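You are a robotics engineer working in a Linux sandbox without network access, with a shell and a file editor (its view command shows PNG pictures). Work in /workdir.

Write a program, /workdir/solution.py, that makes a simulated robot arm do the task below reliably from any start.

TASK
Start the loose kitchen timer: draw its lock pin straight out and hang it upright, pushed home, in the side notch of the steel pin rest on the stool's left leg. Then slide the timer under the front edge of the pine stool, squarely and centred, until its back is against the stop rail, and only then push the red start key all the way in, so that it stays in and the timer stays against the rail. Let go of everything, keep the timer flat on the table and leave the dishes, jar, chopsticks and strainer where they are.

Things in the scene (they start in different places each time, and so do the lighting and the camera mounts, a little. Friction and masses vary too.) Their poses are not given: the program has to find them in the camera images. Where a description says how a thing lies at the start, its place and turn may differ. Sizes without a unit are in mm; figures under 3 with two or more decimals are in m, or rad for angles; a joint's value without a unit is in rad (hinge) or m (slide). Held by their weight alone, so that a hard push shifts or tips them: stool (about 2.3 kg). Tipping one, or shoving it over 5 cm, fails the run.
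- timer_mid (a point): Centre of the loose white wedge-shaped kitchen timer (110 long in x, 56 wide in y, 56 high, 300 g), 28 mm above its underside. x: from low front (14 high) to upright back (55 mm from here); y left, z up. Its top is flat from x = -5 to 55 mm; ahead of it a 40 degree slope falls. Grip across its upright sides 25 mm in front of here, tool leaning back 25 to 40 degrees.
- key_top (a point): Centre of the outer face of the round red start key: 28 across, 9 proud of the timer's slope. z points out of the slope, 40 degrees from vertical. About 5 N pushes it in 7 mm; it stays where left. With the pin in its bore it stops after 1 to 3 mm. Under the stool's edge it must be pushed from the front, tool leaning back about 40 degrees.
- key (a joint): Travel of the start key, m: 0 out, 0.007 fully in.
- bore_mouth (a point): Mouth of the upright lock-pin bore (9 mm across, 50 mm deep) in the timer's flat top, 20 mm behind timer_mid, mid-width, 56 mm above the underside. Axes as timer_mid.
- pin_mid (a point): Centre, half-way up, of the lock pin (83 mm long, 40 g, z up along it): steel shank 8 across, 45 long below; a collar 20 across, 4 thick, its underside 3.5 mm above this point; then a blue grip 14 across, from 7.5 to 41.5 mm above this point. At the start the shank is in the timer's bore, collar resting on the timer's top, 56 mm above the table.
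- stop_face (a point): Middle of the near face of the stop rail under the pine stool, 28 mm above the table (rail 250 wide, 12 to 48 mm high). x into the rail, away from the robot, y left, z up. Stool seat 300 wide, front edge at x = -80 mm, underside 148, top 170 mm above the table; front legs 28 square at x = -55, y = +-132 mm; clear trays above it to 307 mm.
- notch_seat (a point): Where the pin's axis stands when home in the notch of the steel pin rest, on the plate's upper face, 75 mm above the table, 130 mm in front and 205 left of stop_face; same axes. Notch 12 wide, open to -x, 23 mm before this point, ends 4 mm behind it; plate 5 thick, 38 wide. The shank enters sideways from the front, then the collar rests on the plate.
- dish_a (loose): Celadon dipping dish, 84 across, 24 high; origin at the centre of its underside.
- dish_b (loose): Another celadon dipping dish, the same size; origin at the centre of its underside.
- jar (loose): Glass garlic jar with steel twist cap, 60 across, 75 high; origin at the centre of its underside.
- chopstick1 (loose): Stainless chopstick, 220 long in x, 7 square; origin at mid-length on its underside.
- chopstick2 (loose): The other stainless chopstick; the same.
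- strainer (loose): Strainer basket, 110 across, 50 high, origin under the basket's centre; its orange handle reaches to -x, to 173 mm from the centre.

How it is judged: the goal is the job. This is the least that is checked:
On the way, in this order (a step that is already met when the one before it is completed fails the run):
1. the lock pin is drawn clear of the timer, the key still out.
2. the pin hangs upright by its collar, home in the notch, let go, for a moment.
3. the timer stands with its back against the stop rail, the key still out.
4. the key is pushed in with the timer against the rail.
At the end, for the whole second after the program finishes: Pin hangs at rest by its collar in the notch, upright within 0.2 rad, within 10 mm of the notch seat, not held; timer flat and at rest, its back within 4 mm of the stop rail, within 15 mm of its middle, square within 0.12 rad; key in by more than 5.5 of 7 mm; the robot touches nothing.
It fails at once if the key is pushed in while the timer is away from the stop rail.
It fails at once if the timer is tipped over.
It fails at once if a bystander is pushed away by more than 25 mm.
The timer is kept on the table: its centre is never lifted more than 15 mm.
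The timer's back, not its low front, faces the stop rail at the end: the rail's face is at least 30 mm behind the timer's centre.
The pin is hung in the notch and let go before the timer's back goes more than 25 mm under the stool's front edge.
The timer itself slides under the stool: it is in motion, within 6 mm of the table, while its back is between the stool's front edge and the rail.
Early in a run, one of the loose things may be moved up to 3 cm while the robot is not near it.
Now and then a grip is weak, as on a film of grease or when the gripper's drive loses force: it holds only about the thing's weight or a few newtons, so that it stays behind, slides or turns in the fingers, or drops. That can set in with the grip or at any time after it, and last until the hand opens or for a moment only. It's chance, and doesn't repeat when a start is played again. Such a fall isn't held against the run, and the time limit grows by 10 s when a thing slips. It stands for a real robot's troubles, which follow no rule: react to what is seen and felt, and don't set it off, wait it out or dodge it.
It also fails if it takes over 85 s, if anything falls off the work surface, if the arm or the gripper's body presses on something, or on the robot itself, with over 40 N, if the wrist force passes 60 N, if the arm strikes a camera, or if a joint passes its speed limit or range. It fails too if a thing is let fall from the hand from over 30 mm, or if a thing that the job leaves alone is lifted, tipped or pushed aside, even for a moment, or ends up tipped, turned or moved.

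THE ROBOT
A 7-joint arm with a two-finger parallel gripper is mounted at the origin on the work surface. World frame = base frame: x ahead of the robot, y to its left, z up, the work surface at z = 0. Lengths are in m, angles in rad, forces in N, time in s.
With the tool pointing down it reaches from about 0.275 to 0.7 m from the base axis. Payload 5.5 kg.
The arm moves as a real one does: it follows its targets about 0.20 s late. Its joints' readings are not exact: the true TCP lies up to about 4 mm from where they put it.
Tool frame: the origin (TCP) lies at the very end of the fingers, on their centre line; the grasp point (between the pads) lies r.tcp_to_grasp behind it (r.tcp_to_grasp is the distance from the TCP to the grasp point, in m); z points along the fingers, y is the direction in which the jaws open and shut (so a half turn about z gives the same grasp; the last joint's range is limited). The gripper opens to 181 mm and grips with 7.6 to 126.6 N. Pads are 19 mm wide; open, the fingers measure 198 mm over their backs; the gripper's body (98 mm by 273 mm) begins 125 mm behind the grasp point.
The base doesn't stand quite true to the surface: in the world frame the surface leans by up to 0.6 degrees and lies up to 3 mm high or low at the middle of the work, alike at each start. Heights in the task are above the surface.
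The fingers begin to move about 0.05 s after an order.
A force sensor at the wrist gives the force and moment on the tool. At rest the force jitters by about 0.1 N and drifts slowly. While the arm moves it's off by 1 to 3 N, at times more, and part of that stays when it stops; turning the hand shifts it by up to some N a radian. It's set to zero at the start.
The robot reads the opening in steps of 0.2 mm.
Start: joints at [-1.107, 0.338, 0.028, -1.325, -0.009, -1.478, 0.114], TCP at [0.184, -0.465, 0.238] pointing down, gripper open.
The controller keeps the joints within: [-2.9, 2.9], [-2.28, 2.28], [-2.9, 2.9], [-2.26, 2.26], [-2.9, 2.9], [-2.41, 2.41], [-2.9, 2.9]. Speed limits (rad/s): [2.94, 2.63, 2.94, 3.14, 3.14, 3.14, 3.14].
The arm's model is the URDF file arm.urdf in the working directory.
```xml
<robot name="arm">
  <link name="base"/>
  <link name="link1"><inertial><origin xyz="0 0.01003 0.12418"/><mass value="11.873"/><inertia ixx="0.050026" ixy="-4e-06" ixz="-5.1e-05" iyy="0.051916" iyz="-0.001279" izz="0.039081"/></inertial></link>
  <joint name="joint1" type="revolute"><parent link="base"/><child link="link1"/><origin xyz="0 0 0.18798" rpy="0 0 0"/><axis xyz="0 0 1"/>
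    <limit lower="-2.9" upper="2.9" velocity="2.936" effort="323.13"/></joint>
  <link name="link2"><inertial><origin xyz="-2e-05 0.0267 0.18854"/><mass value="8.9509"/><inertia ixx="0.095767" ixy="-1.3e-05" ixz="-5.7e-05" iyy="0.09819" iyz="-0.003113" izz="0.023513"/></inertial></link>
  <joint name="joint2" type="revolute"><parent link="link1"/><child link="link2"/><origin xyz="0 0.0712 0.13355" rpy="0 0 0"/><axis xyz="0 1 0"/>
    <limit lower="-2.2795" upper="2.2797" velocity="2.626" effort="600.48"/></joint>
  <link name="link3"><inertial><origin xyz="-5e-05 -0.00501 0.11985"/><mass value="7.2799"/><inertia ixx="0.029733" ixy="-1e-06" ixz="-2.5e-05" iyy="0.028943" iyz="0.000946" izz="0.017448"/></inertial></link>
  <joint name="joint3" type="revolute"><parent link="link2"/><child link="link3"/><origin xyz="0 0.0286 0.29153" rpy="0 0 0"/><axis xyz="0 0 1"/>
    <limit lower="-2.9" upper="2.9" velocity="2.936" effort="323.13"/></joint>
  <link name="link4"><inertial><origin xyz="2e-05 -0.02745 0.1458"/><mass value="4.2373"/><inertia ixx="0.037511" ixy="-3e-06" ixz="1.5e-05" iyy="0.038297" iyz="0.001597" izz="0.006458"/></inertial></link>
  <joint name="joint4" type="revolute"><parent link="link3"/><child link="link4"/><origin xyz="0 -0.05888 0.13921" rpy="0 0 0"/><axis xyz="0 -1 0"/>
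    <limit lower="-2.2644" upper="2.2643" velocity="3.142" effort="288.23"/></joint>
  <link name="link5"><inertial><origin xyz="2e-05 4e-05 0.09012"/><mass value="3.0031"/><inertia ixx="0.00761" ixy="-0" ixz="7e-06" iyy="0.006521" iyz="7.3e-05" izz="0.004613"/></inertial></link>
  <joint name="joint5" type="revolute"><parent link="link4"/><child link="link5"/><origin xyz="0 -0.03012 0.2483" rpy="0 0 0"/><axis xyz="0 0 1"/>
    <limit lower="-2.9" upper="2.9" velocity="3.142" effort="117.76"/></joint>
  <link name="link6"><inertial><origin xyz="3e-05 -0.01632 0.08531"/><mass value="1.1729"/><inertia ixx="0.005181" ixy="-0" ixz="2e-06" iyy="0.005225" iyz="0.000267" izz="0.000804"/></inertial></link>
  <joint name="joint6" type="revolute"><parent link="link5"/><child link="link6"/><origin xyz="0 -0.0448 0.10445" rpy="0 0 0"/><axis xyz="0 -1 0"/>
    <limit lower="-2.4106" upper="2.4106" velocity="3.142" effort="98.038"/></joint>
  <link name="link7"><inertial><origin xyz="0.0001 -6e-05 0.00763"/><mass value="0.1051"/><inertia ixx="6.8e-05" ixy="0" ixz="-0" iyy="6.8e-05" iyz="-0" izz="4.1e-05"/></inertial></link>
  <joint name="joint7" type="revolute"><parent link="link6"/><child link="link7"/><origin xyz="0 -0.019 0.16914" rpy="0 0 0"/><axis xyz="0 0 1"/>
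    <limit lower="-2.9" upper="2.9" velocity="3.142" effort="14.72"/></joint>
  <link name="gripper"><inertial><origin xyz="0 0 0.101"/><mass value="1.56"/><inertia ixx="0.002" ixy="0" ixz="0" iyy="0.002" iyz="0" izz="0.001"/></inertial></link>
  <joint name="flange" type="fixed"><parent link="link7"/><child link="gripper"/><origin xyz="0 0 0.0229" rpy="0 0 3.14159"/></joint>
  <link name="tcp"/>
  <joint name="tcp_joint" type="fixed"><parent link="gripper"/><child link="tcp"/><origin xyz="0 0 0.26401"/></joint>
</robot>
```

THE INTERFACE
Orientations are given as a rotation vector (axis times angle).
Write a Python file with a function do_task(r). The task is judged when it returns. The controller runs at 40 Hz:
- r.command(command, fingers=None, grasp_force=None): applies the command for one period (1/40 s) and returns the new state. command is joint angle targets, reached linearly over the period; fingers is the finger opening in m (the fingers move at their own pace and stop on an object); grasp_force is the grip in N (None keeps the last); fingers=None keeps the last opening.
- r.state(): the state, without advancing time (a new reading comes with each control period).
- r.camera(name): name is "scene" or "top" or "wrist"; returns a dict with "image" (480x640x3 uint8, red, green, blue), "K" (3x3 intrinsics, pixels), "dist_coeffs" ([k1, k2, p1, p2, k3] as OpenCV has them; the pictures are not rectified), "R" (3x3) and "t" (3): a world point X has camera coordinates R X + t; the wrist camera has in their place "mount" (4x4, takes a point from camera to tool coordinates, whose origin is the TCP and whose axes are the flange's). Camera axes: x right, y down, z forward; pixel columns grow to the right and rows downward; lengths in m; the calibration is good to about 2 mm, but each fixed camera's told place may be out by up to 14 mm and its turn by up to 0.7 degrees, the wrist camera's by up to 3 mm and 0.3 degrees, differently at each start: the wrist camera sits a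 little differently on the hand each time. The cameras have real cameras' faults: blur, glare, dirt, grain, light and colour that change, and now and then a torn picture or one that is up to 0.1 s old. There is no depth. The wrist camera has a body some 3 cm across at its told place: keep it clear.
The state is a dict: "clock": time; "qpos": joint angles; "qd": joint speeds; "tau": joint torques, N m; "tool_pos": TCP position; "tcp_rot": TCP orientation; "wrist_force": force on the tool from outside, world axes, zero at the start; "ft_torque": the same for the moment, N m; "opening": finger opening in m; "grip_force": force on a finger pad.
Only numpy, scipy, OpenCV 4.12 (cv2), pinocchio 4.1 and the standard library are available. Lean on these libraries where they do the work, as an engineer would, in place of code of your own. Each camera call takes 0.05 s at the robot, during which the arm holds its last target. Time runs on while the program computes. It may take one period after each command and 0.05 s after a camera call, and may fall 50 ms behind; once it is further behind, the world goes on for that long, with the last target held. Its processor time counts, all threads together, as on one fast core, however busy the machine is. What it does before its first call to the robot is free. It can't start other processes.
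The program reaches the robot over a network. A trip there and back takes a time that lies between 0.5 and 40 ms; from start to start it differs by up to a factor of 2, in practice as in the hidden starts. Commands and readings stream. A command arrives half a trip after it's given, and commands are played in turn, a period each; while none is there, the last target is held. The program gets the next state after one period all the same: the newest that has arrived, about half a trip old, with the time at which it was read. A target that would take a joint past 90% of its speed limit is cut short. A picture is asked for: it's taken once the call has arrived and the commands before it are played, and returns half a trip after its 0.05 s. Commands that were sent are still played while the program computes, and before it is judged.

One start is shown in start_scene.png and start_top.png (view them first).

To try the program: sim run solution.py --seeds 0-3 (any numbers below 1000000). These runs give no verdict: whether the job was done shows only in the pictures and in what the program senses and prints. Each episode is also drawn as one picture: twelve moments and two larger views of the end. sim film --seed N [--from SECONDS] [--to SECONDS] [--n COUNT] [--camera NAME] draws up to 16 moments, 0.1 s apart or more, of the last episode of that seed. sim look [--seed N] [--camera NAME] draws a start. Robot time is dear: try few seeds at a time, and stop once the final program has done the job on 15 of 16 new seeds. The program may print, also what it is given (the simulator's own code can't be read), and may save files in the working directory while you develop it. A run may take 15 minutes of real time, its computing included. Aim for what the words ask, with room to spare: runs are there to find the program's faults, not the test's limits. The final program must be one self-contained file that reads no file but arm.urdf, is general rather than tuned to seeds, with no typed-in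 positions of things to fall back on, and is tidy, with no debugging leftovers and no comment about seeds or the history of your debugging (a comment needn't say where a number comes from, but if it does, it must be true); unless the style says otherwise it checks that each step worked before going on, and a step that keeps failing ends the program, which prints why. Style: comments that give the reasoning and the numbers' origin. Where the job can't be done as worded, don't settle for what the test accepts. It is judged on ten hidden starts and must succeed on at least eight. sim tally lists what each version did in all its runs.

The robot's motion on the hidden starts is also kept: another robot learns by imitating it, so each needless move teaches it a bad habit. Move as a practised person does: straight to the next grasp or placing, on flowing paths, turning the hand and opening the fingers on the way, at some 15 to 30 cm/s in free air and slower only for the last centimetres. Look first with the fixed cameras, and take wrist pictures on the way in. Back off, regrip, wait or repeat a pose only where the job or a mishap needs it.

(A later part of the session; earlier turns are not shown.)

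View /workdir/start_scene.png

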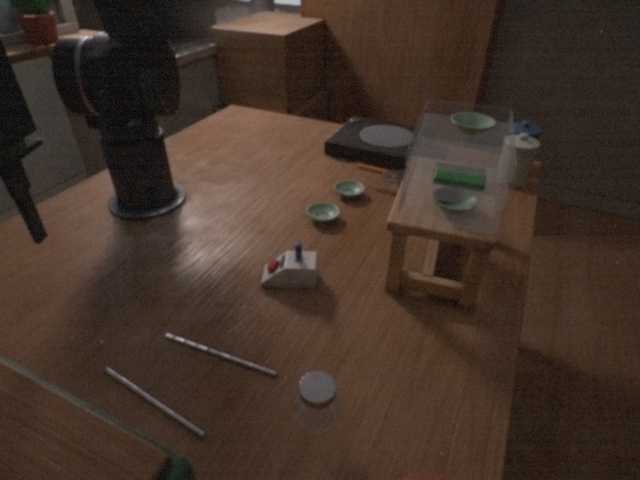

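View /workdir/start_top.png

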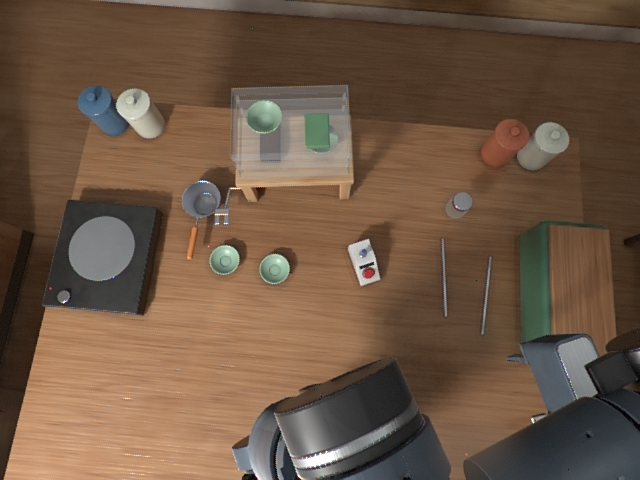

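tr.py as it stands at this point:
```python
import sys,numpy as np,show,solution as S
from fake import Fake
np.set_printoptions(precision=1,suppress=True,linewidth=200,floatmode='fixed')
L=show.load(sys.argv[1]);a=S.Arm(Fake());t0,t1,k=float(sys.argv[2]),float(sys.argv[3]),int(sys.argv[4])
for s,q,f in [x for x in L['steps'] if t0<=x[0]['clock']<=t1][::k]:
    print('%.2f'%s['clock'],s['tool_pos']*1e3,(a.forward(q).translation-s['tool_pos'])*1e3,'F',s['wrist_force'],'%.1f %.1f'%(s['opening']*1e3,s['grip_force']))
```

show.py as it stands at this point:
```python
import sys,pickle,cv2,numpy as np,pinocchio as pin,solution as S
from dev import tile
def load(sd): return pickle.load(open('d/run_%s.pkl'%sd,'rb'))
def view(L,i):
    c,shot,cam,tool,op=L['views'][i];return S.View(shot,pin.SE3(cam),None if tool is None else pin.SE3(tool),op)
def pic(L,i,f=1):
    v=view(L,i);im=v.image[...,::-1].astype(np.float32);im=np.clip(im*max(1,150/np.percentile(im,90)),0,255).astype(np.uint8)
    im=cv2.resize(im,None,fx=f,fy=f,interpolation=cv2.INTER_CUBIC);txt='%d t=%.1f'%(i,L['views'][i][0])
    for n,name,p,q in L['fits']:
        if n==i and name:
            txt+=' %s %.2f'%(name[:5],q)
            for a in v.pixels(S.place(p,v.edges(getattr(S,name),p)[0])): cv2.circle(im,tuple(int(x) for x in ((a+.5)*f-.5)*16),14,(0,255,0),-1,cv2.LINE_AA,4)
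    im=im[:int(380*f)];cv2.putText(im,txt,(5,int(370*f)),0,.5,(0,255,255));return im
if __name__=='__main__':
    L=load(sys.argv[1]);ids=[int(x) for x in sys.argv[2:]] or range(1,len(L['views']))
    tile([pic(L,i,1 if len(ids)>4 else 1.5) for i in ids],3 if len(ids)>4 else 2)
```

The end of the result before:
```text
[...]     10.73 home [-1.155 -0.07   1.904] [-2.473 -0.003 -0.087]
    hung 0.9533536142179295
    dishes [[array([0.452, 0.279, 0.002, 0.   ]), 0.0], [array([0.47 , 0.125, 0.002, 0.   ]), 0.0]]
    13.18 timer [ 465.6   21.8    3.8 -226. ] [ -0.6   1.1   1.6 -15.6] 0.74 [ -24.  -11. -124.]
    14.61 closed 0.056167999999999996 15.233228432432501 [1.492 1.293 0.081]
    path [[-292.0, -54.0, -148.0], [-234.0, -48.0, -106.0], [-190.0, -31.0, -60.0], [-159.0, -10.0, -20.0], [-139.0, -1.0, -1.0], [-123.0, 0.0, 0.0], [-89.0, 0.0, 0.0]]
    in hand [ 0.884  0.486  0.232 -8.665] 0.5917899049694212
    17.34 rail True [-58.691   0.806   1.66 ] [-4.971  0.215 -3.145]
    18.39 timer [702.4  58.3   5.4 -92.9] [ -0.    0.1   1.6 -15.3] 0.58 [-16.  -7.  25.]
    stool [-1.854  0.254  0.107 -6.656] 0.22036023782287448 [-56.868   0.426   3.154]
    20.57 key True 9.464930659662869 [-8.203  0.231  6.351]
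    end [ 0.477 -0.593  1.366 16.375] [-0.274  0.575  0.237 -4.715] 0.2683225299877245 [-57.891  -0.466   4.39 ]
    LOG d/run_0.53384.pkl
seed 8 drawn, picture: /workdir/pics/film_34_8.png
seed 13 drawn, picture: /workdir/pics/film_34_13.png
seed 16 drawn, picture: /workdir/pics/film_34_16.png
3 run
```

```bash
cd /workdir; python tr.py 8 4.2 5.6 3; echo;  python tr.py 8 9.5 10.5 2; echo; python tr.py 8 13.9 21 3; python show.py 16 1 2 3 4 5 7; cp d/m.png d/m2.png; python show.py 13 4 5 6 7 8 9 10 11
```

View /workdir/d/m2.png

View /workdir/d/m.png

```text
4.22 [511.5 -89.6  70.7] [ 1.0  0.7 -0.3] F [ 0.5  0.4 -0.4] 28.1 0.0
4.29 [512.0 -89.4  70.7] [ 0.4  0.5 -0.2] F [ 0.9  0.1 -0.2] 26.4 0.0
4.37 [512.3 -89.2  70.7] [ 0.1  0.3 -0.0] F [0.8 0.4 0.2] 14.6 0.2
4.44 [512.4 -89.1  70.7] [0.1 0.3 0.3] F [0.7 0.0 0.5] 13.7 12.0
4.52 [512.4 -89.2  70.7] [0.1 0.3 0.9] F [ 0.8 -0.0  0.4] 13.7 12.0
4.59 [512.4 -89.2  70.7] [0.1 0.3 1.6] F [0.8 0.5 0.5] 13.7 12.0
4.67 [512.4 -89.1  70.7] [0.0 0.3 2.5] F [0.6 0.3 0.5] 13.7 12.0
4.74 [512.4 -89.1  70.7] [0.0 0.3 3.4] F [0.8 0.1 0.4] 13.7 12.0
4.82 [512.3 -89.3  70.7] [0.2 0.4 4.9] F [ 1.3  1.2 -0.0] 13.7 12.0
4.89 [511.6 -90.2  71.2] [0.9 1.3 7.0] F [ 1.4  0.5 -0.4] 13.7 12.0
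4.97 [511.0 -91.2  72.5] [ 1.5  2.3 10.1] F [ 1.4  0.3 -0.3] 13.7 12.0
5.04 [509.4 -91.5  74.2] [ 3.0  2.6 14.3] F [ 0.9  0.1 -0.8] 13.7 12.0
5.12 [508.9 -91.6  77.6] [ 3.6  2.8 18.3] F [ 0.3  0.3 -1.1] 13.7 12.0
5.19 [509.9 -91.3  82.9] [ 2.5  2.4 21.0] F [ 0.6 -0.3 -0.6] 13.7 12.0
5.27 [510.9 -90.6  89.6] [ 1.6  1.7 22.6] F [-0.0  0.5 -1.2] 13.7 12.0
5.34 [511.6 -89.9  97.2] [ 0.9  1.0 23.3] F [-0.5 -0.2 -0.9] 13.7 12.0
5.42 [512.1 -89.4 105.3] [ 0.3  0.5 23.1] F [ 0.1 -0.8 -1.2] 13.7 12.0
5.49 [512.5 -89.0 113.6] [-0.0  0.1 21.8] F [ 0.2 -0.3 -0.6] 13.7 12.0
5.57 [512.8 -88.7 121.7] [-0.3 -0.2 19.1] F [ 0.5  0.4 -0.1] 13.7 12.0

9.51 [611.9 242.4  93.9] [ 2.9  0.5 -1.2] F [ 0.3  0.8 -0.2] 13.7 12.0
9.56 [612.7 242.5  93.6] [ 2.7  0.5 -1.2] F [ 0.3  0.4 -0.3] 13.7 12.0
9.61 [613.3 242.6  93.4] [ 2.6  0.4 -1.1] F [ 0.5  0.4 -0.1] 13.7 12.0
9.66 [614.0 242.7  93.2] [ 2.5  0.3 -1.2] F [ 0.4  0.1 -0.2] 13.7 12.0
9.71 [614.6 242.8  93.0] [ 2.5  0.3 -1.2] F [ 0.5  0.1 -0.1] 13.7 12.0
9.76 [615.2 242.9  92.8] [ 2.4  0.3 -1.2] F [ 0.9  0.4 -0.1] 13.7 12.0
9.81 [615.7 243.0  92.6] [ 2.4  0.2 -1.2] F [ 1.0 -0.1  0.3] 13.7 12.0
9.86 [616.2 243.2  92.2] [ 2.5 -0.0 -1.0] F [ 0.8  0.1 -0.1] 13.7 12.0
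9.91 [616.7 243.4  91.8] [ 2.6 -0.2 -0.8] F [ 0.4  0.2 -0.1] 13.7 12.0
9.96 [617.2 243.5  91.5] [ 2.6 -0.2 -0.8] F [ 1.0  0.3 -0.1] 13.7 12.0
10.01 [617.6 243.5  91.3] [ 2.8 -0.1 -0.7] F [-1.1  0.3  0.1] 13.7 12.0
10.06 [617.9 243.5  90.9] [-0.1 -0.0  0.2] F [-3.0  0.1  0.4] 13.7 12.0
10.11 [618.4 243.5  90.7] [-0.6 -0.0  0.4] F [-3.1  0.6  0.3] 13.7 12.0
10.16 [618.9 243.5  90.5] [-1.1  0.0  0.6] F [1.3 0.5 0.1] 18.4 0.0
10.21 [618.8 243.5  90.5] [-1.1  0.0  0.6] F [ 0.6 -0.1  0.3] 27.1 0.0
10.26 [618.8 243.5  90.5] [-1.5 -0.0  1.0] F [0.6 0.0 0.4] 35.2 0.0
10.31 [618.8 243.5  90.5] [-3.1 -0.2  2.4] F [0.6 0.2 0.2] 38.2 0.0
10.36 [618.8 243.5  90.5] [-6.2 -0.4  5.1] F [0.7 0.2 0.2] 39.4 0.0
10.41 [618.8 243.6  90.5] [-10.6  -0.9   9.1] F [ 0.9 -0.1  0.2] 39.9 0.0
10.46 [618.1 244.3  90.6] [-15.3  -2.1  13.7] F [ 1.6  0.3 -0.2] 39.9 0.0

13.92 [466.9 -90.2  15.9] [ 1.2 -0.7 -0.3] F [1.2 0.7 0.2] 74.1 0.0
13.99 [467.5 -90.2  16.1] [ 0.6 -0.7 -0.4] F [0.9 0.4 0.1] 74.1 0.0
14.07 [467.8 -90.3  16.1] [ 0.3 -0.6 -0.4] F [0.6 0.5 0.0] 69.4 0.0
14.14 [467.9 -90.5  15.9] [ 0.2 -0.4 -0.2] F [ 0.4 -5.5 -0.6] 55.9 13.7
14.22 [468.0 -90.5  15.9] [ 0.1 -0.3 -0.1] F [-2.3  0.7 10.5] 55.9 10.0
14.29 [468.2 -90.5  15.9] [0.9 0.8 0.4] F [-1.9  0.8  8.5] 55.9 10.0
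14.37 [468.2 -90.5  15.9] [3.1 3.5 0.8] F [-1.1  0.5  4.0] 55.9 10.0
14.44 [468.7 -90.4  16.1] [6.6 8.0 0.7] F [ 0.4 -0.7 -2.4] 55.9 10.0
14.52 [470.5 -88.4  16.7] [10.4 12.4  0.1] F [ 0.6  0.5 -2.4] 55.9 10.0
14.59 [473.8 -85.8  17.2] [14.0 17.5 -0.4] F [ 0.4 -0.3 -1.9] 55.9 10.0
14.67 [478.4 -80.8  17.4] [17.0 20.8 -0.7] F [-0.2 -0.6 -2.5] 55.9 10.0
14.74 [483.9 -74.0  17.4] [19.2 22.2 -0.6] F [ 0.7 -0.2 -2.9] 55.9 10.0
14.82 [490.4 -66.4  17.3] [20.5 22.6 -0.5] F [ 1.0  0.3 -3.3] 55.9 10.0
14.89 [497.5 -58.3  17.2] [21.3 22.6 -0.4] F [-0.6 -0.8 -4.3] 55.9 10.0
14.97 [505.0 -50.2  17.1] [21.9 22.3 -0.4] F [ 0.8  0.3 -2.1] 55.9 10.0
15.04 [512.6 -42.0  17.1] [22.4 21.9 -0.3] F [ 0.2 -0.0 -1.7] 55.9 10.0
15.12 [520.4 -34.0  17.0] [22.8 21.6 -0.3] F [ 1.2  0.6 -3.3] 55.9 10.0
15.19 [528.3 -26.1  17.0] [23.2 21.2 -0.2] F [ 0.3  0.4 -3.8] 55.9 10.0
15.27 [536.4 -18.2  17.0] [23.5 20.9 -0.2] F [ 1.5  1.2 -3.3] 55.9 10.0
15.34 [544.5 -10.5  16.9] [23.9 20.5 -0.2] F [ 0.4  1.5 -2.9] 55.9 10.0
15.42 [552.7  -2.8  16.9] [24.3 20.0 -0.1] F [ 1.2  0.6 -2.7] 55.9 10.0
15.49 [561.1   4.7  16.9] [24.8 19.4 -0.1] F [ 1.3  0.5 -1.4] 55.9 10.0
15.57 [569.5  12.2  16.8] [25.6 18.5 -0.1] F [ 0.7  0.8 -2.4] 55.9 10.0
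15.64 [578.2  19.4  16.8] [26.9 16.5 -0.0] F [ 1.0  0.8 -1.5] 55.9 10.0
15.72 [587.1  26.2  16.8] [29.0 11.2 -0.0] F [ 1.3  0.4 -2.2] 55.9 10.0
15.79 [597.0  31.5  17.0] [30.3  6.8 -0.3] F [ 0.4  0.1 -3.1] 55.9 10.0
15.95 [618.7  39.2  17.3] [19.8 -0.1 -0.5] F [ 2.8  0.7 -2.2] 55.9 10.0
16.02 [624.6  40.8  16.6] [25.1 -0.7  0.2] F [ 0.1 -0.0 -2.5] 55.9 10.0
16.10 [631.5  41.2  16.7] [28.3 -0.3  0.0] F [-1.4  0.6 -2.8] 55.9 10.0
16.18 [641.2  42.0  17.4] [26.7 -0.4 -0.6] F [ 0.8  0.3 -2.9] 55.9 10.0
16.25 [651.4  42.8  17.6] [22.5 -0.7 -0.8] F [ 0.9  0.2 -1.9] 55.9 10.0
16.32 [660.3  43.3  17.2] [17.6 -1.0 -0.5] F [ 1.5 -0.4 -2.0] 55.9 10.0
16.40 [667.5  43.7  16.8] [12.4 -1.2 -0.0] F [ 1.2 -0.2 -2.1] 55.9 10.0
16.48 [672.9  43.8  16.5] [ 8.0 -1.2  0.2] F [-0.0  1.5  0.6] 55.9 10.0
16.55 [676.7  43.5  16.5] [ 5.2 -0.9  0.2] F [0.3 0.1 0.4] 55.9 10.0
16.62 [678.8  43.4  16.6] [ 3.9 -0.6  0.2] F [ 0.3  0.2 -1.1] 55.9 10.0
16.70 [680.3  43.3  16.7] [ 3.4 -0.5  0.0] F [ 0.5  0.4 -1.2] 55.9 10.0
16.77 [681.5  43.3  16.8] [ 3.0 -0.4 -0.1] F [ 0.4  0.6 -1.2] 55.9 10.0
16.85 [682.6  43.4  16.9] [ 2.8 -0.4 -0.1] F [ 0.5  0.3 -1.8] 55.9 10.0
16.93 [683.6  43.4  16.8] [ 2.7 -0.4 -0.0] F [ 0.5  0.3 -1.1] 55.9 10.0
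17.00 [684.5  43.4  16.7] [ 2.7 -0.3  0.1] F [ 0.1  0.1 -0.9] 55.9 10.0
17.07 [685.0  43.4  16.5] [-0.1  0.0  0.0] F [-8.9  0.4 12.0] 55.9 10.0
17.15 [686.0  43.4  16.6] [-1.1 -0.0 -0.0] F [1.2 0.8 0.2] 57.6 0.0
17.23 [686.2  43.5  16.5] [-1.3 -0.1  0.0] F [0.7 0.1 0.7] 68.7 0.0
17.30 [686.2  43.5  16.5] [-1.8 -0.1  0.8] F [ 0.6  0.2 -0.0] 72.9 0.0
17.38 [686.2  43.5  16.5] [-3.8 -0.3  4.0] F [0.7 0.2 0.2] 73.9 0.0
17.45 [685.8  43.4  16.2] [-7.4 -0.5 10.7] F [1.0 0.4 0.5] 73.9 0.0
17.52 [684.4  42.1  16.3] [-11.4   0.3  19.4] F [ 1.9 -0.6 -0.5] 74.1 0.0
17.60 [681.2  41.4  19.0] [-14.0   0.6  26.1] F [ 0.6 -0.4 -0.6] 74.1 0.0
17.68 [677.5  41.8  25.2] [-15.4  -0.2  28.0] F [0.8 0.7 0.2] 74.1 0.0
17.75 [672.9  42.6  33.7] [-14.0  -1.3  24.8] F [ 0.4  1.4 -0.5] 74.1 0.0
17.82 [667.8  43.2  42.6] [-10.4  -2.0  18.2] F [ 0.6  1.4 -0.9] 74.1 0.0
17.90 [663.3  43.1  50.2] [-6.1 -2.0 11.0] F [-2.1  0.3  0.3] 74.1 0.0
17.98 [660.3  42.5  55.4] [-3.1 -1.4  5.7] F [-0.0 -0.3  0.1] 74.1 0.0
18.12 [658.3  41.4  59.2] [-1.2 -0.2  1.9] F [0.5 0.1 0.2] 74.1 0.0
18.20 [658.0  40.9  59.3] [-0.6  0.3  1.6] F [ 0.6 -0.1  0.2] 72.5 0.0
18.27 [657.5  40.8  59.3] [0.5 0.5 0.9] F [ 0.9  0.4 -0.0] 60.4 0.0
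18.35 [657.5  41.0  59.5] [ 1.9  0.4 -0.8] F [0.4 0.2 0.4] 45.1 0.0
18.43 [658.0  41.4  59.9] [ 3.2  0.4 -3.1] F [ 0.8 -0.3  0.4] 29.0 0.0
18.50 [658.8  41.8  60.5] [ 4.3  0.2 -5.9] F [0.6 0.3 0.3] 12.5 0.0
18.57 [659.6  42.0  60.2] [ 5.3  0.2 -7.5] F [1.0 0.1 1.1] 2.6 0.0
18.65 [659.5  42.1  57.4] [ 7.0  0.3 -6.5] F [0.5 0.2 0.3] 0.5 0.0
18.73 [660.3  42.6  54.0] [ 7.2 -0.1 -4.3] F [ 0.2 -0.2  0.1] 0.5 0.0
18.80 [662.7  42.8  51.6] [ 5.4 -0.2 -2.5] F [1.2 0.4 0.4] 0.5 0.0
18.88 [664.7  42.7  49.8] [ 3.9 -0.0 -1.4] F [0.8 0.3 0.2] 0.5 0.0
18.95 [666.1  42.2  48.9] [ 3.0  0.5 -1.1] F [0.3 0.4 0.0] 0.5 0.0
19.02 [667.2  41.9  48.7] [ 2.3  0.9 -1.4] F [ 0.4 -0.4  0.5] 0.5 0.0
19.10 [668.1  42.0  48.5] [ 1.9  0.7 -1.8] F [0.2 0.0 0.7] 0.5 0.0
19.18 [668.9  42.2  48.2] [ 1.6  0.6 -2.0] F [0.3 0.3 0.4] 0.5 0.0
19.25 [669.5  42.4  47.7] [ 1.4  0.5 -2.1] F [0.4 0.4 0.3] 0.5 0.0
19.32 [670.1  42.4  47.0] [ 1.4  0.5 -2.0] F [0.8 0.1 0.1] 0.5 0.0
19.40 [670.6  42.5  46.4] [ 1.4  0.5 -1.9] F [0.8 0.4 0.9] 0.5 0.0
19.48 [671.0  42.5  45.7] [ 1.4  0.5 -1.9] F [-1.8  0.5  3.6] 0.5 2.0
19.55 [671.5  42.5  45.2] [ 1.4  0.5 -1.9] F [-1.7 -0.1  3.6] 0.5 2.2
19.62 [672.0  42.6  44.6] [ 1.4  0.5 -1.9] F [-2.4  0.5  4.1] 0.5 2.2
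19.70 [672.5  42.6  44.0] [ 1.4  0.5 -1.9] F [-2.4  0.6  4.1] 0.5 2.2
19.77 [673.0  42.6  43.5] [ 1.4  0.5 -1.9] F [-2.3 -0.3  3.8] 0.5 2.2
19.85 [673.5  42.7  42.9] [ 1.3  0.5 -1.9] F [-2.1  0.1  3.9] 0.5 2.2
19.93 [674.0  42.7  42.3] [ 1.3  0.5 -1.9] F [-2.3 -0.2  4.0] 0.5 2.2
20.00 [674.5  42.7  41.7] [ 1.3  0.5 -1.9] F [-2.4 -0.2  3.8] 0.5 2.2
20.07 [674.9  42.8  41.1] [ 1.3  0.5 -1.9] F [-2.4 -0.2  4.1] 0.5 2.2
20.15 [675.4  42.8  40.6] [ 1.3  0.5 -1.9] F [-2.3 -0.3  3.7] 0.5 2.2
20.23 [676.0  42.8  40.2] [-0.3  0.0  0.1] F [-11.6  -1.2  22.8] 0.5 12.7
20.30 [676.9  42.9  40.1] [-1.7 -0.1  0.7] F [-11.2  -1.6  26.5] 0.5 13.8
20.38 [677.0  42.9  40.1] [-3.9 -0.3  3.2] F [-11.2  -0.7  24.6] 0.5 13.0
20.45 [677.0  42.9  40.1] [-8.1 -0.5  8.1] F [-11.5  -0.7  24.4] 0.5 13.0
20.52 [676.8  43.1  40.7] [-14.0  -1.2  14.8] F [ 0.4  1.4 -1.3] 0.5 0.0
20.60 [675.3  42.9  43.5] [-19.5  -1.5  20.5] F [ 2.7  0.4 -0.1] 0.5 0.0
20.68 [669.9  40.7  48.5] [-21.1   0.2  23.6] F [ 1.9  0.2 -0.9] 0.5 0.0
20.75 [663.2  40.2  56.2] [-19.8   0.3  22.4] F [-0.2  0.3 -0.4] 0.5 0.0
20.82 [657.5  40.9  65.3] [-17.4  -0.5  17.3] F [ 1.2 -0.4  0.1] 0.5 0.0
20.90 [652.4  41.5  73.7] [-13.7  -1.3  10.5] F [0.8 0.5 0.7] 0.5 0.0
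20.98 [648.0  41.7  80.0] [-9.5 -1.5  4.4] F [-0.1 -0.6  1.3] 0.5 0.0
```

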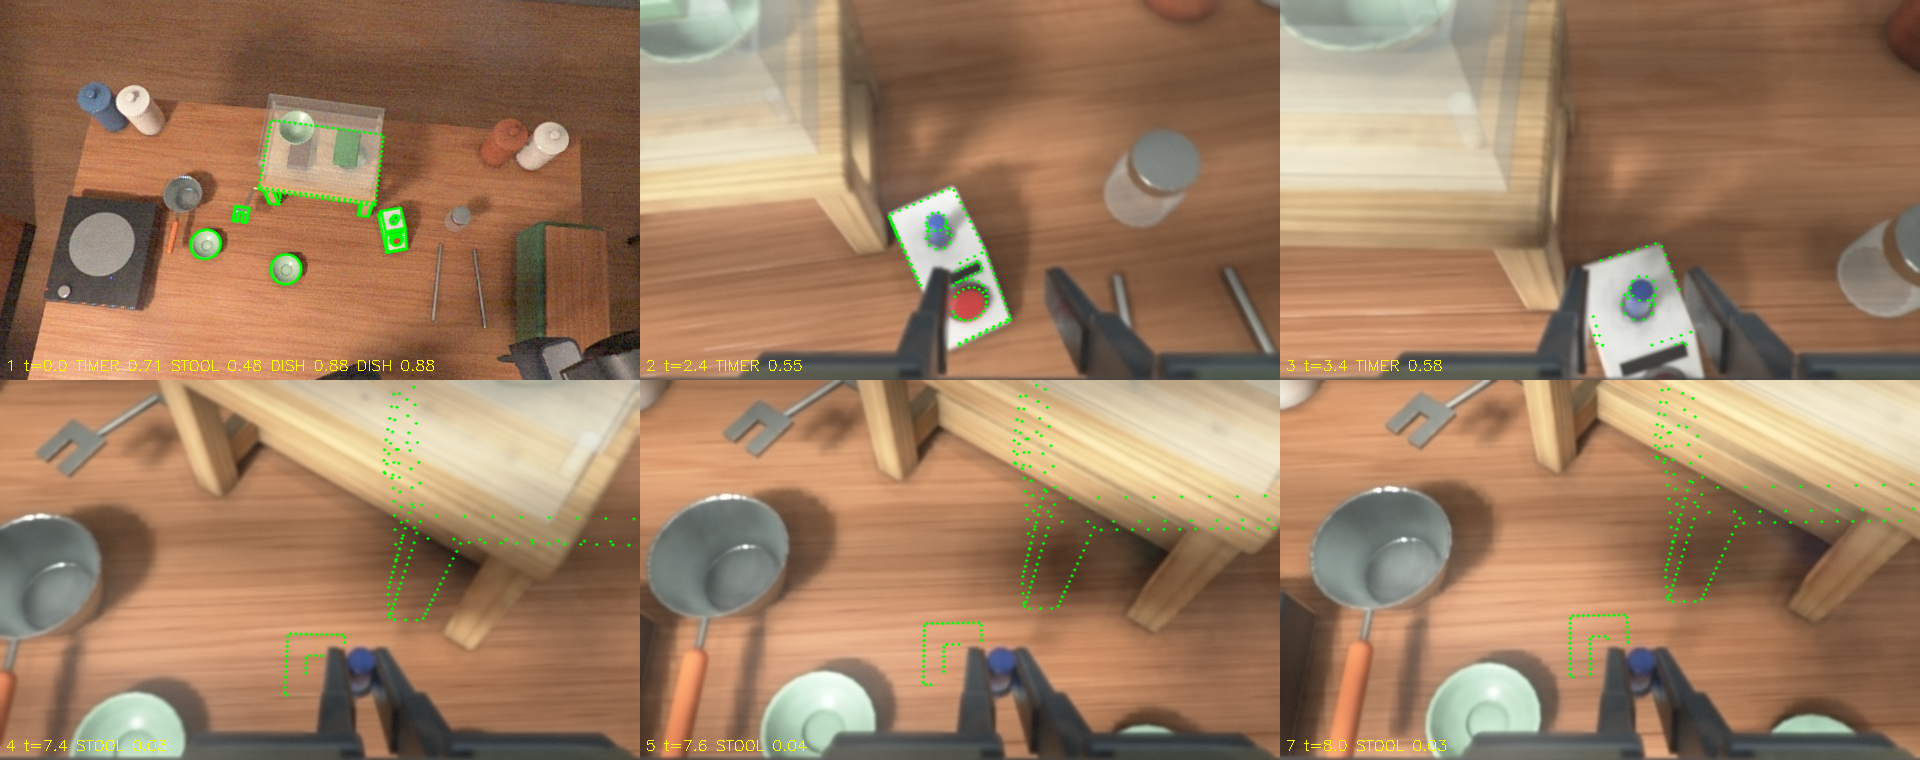

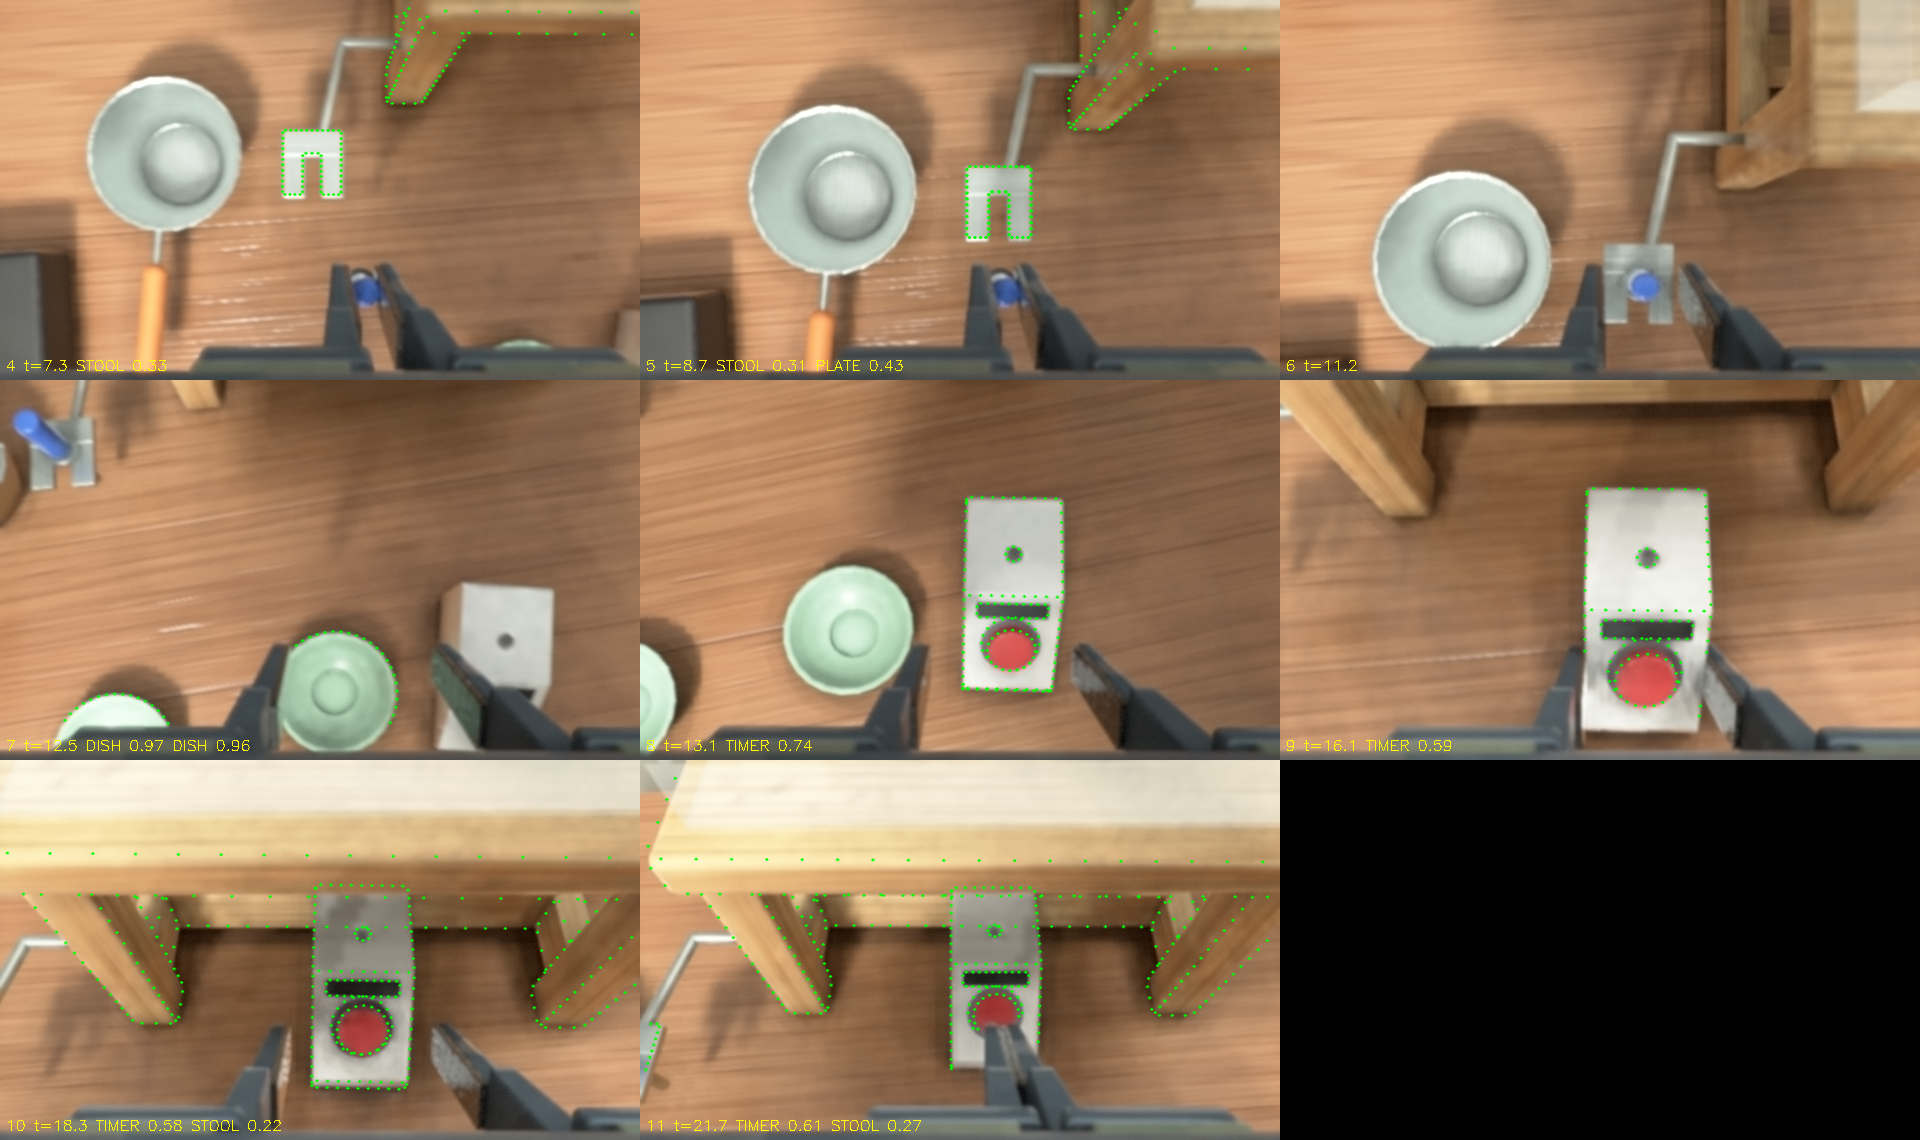

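```bash
cd /workdir; sim film --seed 16 --from 3.5 --to 7.2 --n 12 --camera scene; python tr.py 16 3 7.5 4
```

```text
picture: /workdir/pics/part_0_16.png
3.01 [ 590.0 -196.4  153.9] [  7.4  -1.7 -30.9] F [0.1 0.9 0.7] 50.0 0.0
3.11 [ 596.7 -194.4  144.0] [  4.9  -3.9 -34.3] F [0.1 1.3 1.0] 50.0 0.0
3.21 [ 602.4 -194.3  131.6] [  2.3  -4.1 -32.1] F [-0.6  0.1  2.1] 50.0 0.0
3.31 [ 605.7 -194.6  117.9] [  0.9  -3.9 -24.2] F [ 0.1  0.7 -0.2] 50.0 0.0
3.49 [ 609.4 -195.2   99.8] [-2.2 -3.3 -8.1] F [ 0.5 -0.5 -0.0] 50.0 0.0
3.59 [ 609.0 -196.0   95.0] [-1.1 -2.6 -4.9] F [ 0.6  0.5 -0.2] 46.5 0.0
3.69 [ 608.8 -197.3   93.8] [ 1.2 -1.4 -8.6] F [0.1 0.1 0.3] 31.6 0.0
3.79 [ 609.8 -198.0   92.5] [  3.3  -0.9 -14.5] F [ 0.3 -0.2  1.2] 28.3 0.0
3.89 [ 611.3 -198.3   87.9] [  4.1  -0.7 -15.3] F [0.1 0.2 1.5] 28.1 0.0
3.99 [ 612.3 -198.7   80.2] [ 3.9 -0.3 -9.2] F [ 0.2 -0.3  0.2] 28.1 0.0
4.09 [ 612.5 -199.2   73.0] [ 3.7  0.2 -2.0] F [ 0.4  0.6 -0.7] 28.1 0.0
4.19 [ 612.9 -199.4   69.7] [3.3 0.4 1.3] F [ 0.6 -0.3 -0.0] 28.1 0.0
4.29 [ 613.7 -199.3   69.7] [2.5 0.2 1.3] F [0.4 0.2 0.3] 27.1 0.0
4.39 [ 614.1 -199.1   69.9] [2.1 0.0 1.3] F [0.2 0.7 0.2] 13.7 12.0
4.49 [ 614.2 -199.1   70.0] [2.0 0.0 1.9] F [0.2 0.1 0.0] 13.7 12.0
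4.59 [ 614.5 -199.1   70.1] [1.7 0.0 2.7] F [-0.6  0.6 -0.4] 13.7 12.0
4.69 [ 615.6 -199.2   70.8] [0.6 0.1 3.2] F [-0.6 -0.0 -0.4] 13.7 12.0
4.79 [ 616.2 -199.2   71.3] [-0.1  0.2  4.2] F [0.1 0.3 0.1] 13.7 12.0
4.89 [ 615.6 -199.5   71.7] [0.6 0.5 7.0] F [ 0.3 -0.1 -0.6] 13.7 12.0
4.99 [ 615.3 -199.8   73.9] [ 0.9  0.7 10.9] F [ 0.6  0.7 -1.1] 13.7 12.0
5.09 [ 615.0 -199.8   77.7] [ 1.1  0.7 16.1] F [ 0.7  0.8 -0.9] 13.7 12.0
5.19 [ 615.1 -199.9   83.6] [ 1.1  0.8 20.9] F [ 0.4 -0.0 -0.5] 13.7 12.0
5.29 [ 615.5 -199.5   92.0] [ 0.7  0.5 23.4] F [-0.0  0.5 -1.1] 13.7 12.0
5.39 [ 615.9 -199.1  102.3] [ 0.2  0.1 24.0] F [-0.4 -1.2 -1.8] 13.7 12.0
5.49 [ 616.1 -198.9  113.2] [ 0.1 -0.1 22.8] F [-0.2 -0.9 -0.7] 13.7 12.0
5.59 [ 616.4 -198.6  124.1] [-0.2 -0.4 18.6] F [ 0.3 -0.0 -0.1] 13.7 12.0
5.69 [ 616.7 -198.6  134.0] [-0.6 -0.1 12.1] F [0.5 0.6 0.1] 13.7 12.0
5.79 [ 616.8 -198.7  141.3] [-1.8  4.1  5.5] F [ 0.2 -0.2  0.2] 13.7 12.0
5.89 [ 616.3 -198.3  144.9] [-4.4 15.2  1.5] F [-0.2 -0.2 -0.7] 13.7 12.0
5.99 [ 617.8 -195.4  148.1] [-11.0  31.9  -2.2] F [ 1.3 -0.0  0.6] 13.7 12.0
6.09 [ 615.9 -185.9  148.5] [-15.9  47.7  -3.5] F [ 0.4 -1.2 -0.4] 13.7 12.0
6.19 [ 610.8 -168.9  147.6] [-17.9  57.7  -3.5] F [-1.1  2.0 -2.8] 13.5 23.2
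6.29 [ 605.1 -147.4  147.5] [-19.4  63.4  -4.3] F [-0.1 -5.4  2.4] 13.7 18.0
6.39 [ 599.0 -120.7  147.4] [-20.4  63.7  -5.0] F [-0.1 -6.1  3.4] 13.7 18.1
6.49 [592.5 -93.5 147.1] [-21.0  63.5  -5.6] F [ 1.0 -8.3  6.8] 13.7 19.1
6.59 [585.4 -66.0 146.4] [-21.2  63.1  -5.7] F [-0.5 -7.6  6.1] 13.7 18.5
6.69 [577.9 -38.5 145.2] [-20.8  62.6  -5.5] F [-0.0 -6.0  4.0] 13.7 17.8
6.79 [570.1 -10.8 143.8] [-19.7  60.5  -4.8] F [ 0.4 -5.0  0.6] 13.7 16.1
6.89 [562.5  16.6 142.5] [-18.6  57.6  -4.3] F [ 0.7 -4.4  0.5] 13.7 15.6
6.99 [555.5  43.8 142.1] [-18.2  55.5  -4.7] F [ 1.7  1.5 -0.0] 13.7 12.0
7.09 [549.1  70.4 142.4] [-19.0  55.9  -5.9] F [ 1.0  0.3 -0.9] 13.7 12.0
7.19 [542.3  96.5 141.7] [-19.4  56.8  -6.1] F [-0.5  0.4 -0.8] 13.7 12.0
7.29 [535.1 123.5 140.5] [-19.0  55.5  -5.8] F [ 0.4 -0.8  0.0] 13.7 12.0
7.39 [528.0 150.4 139.5] [-17.2  48.9  -5.4] F [1.8 0.3 0.6] 13.7 12.0
```

View /workdir/pics/part_0_16.png

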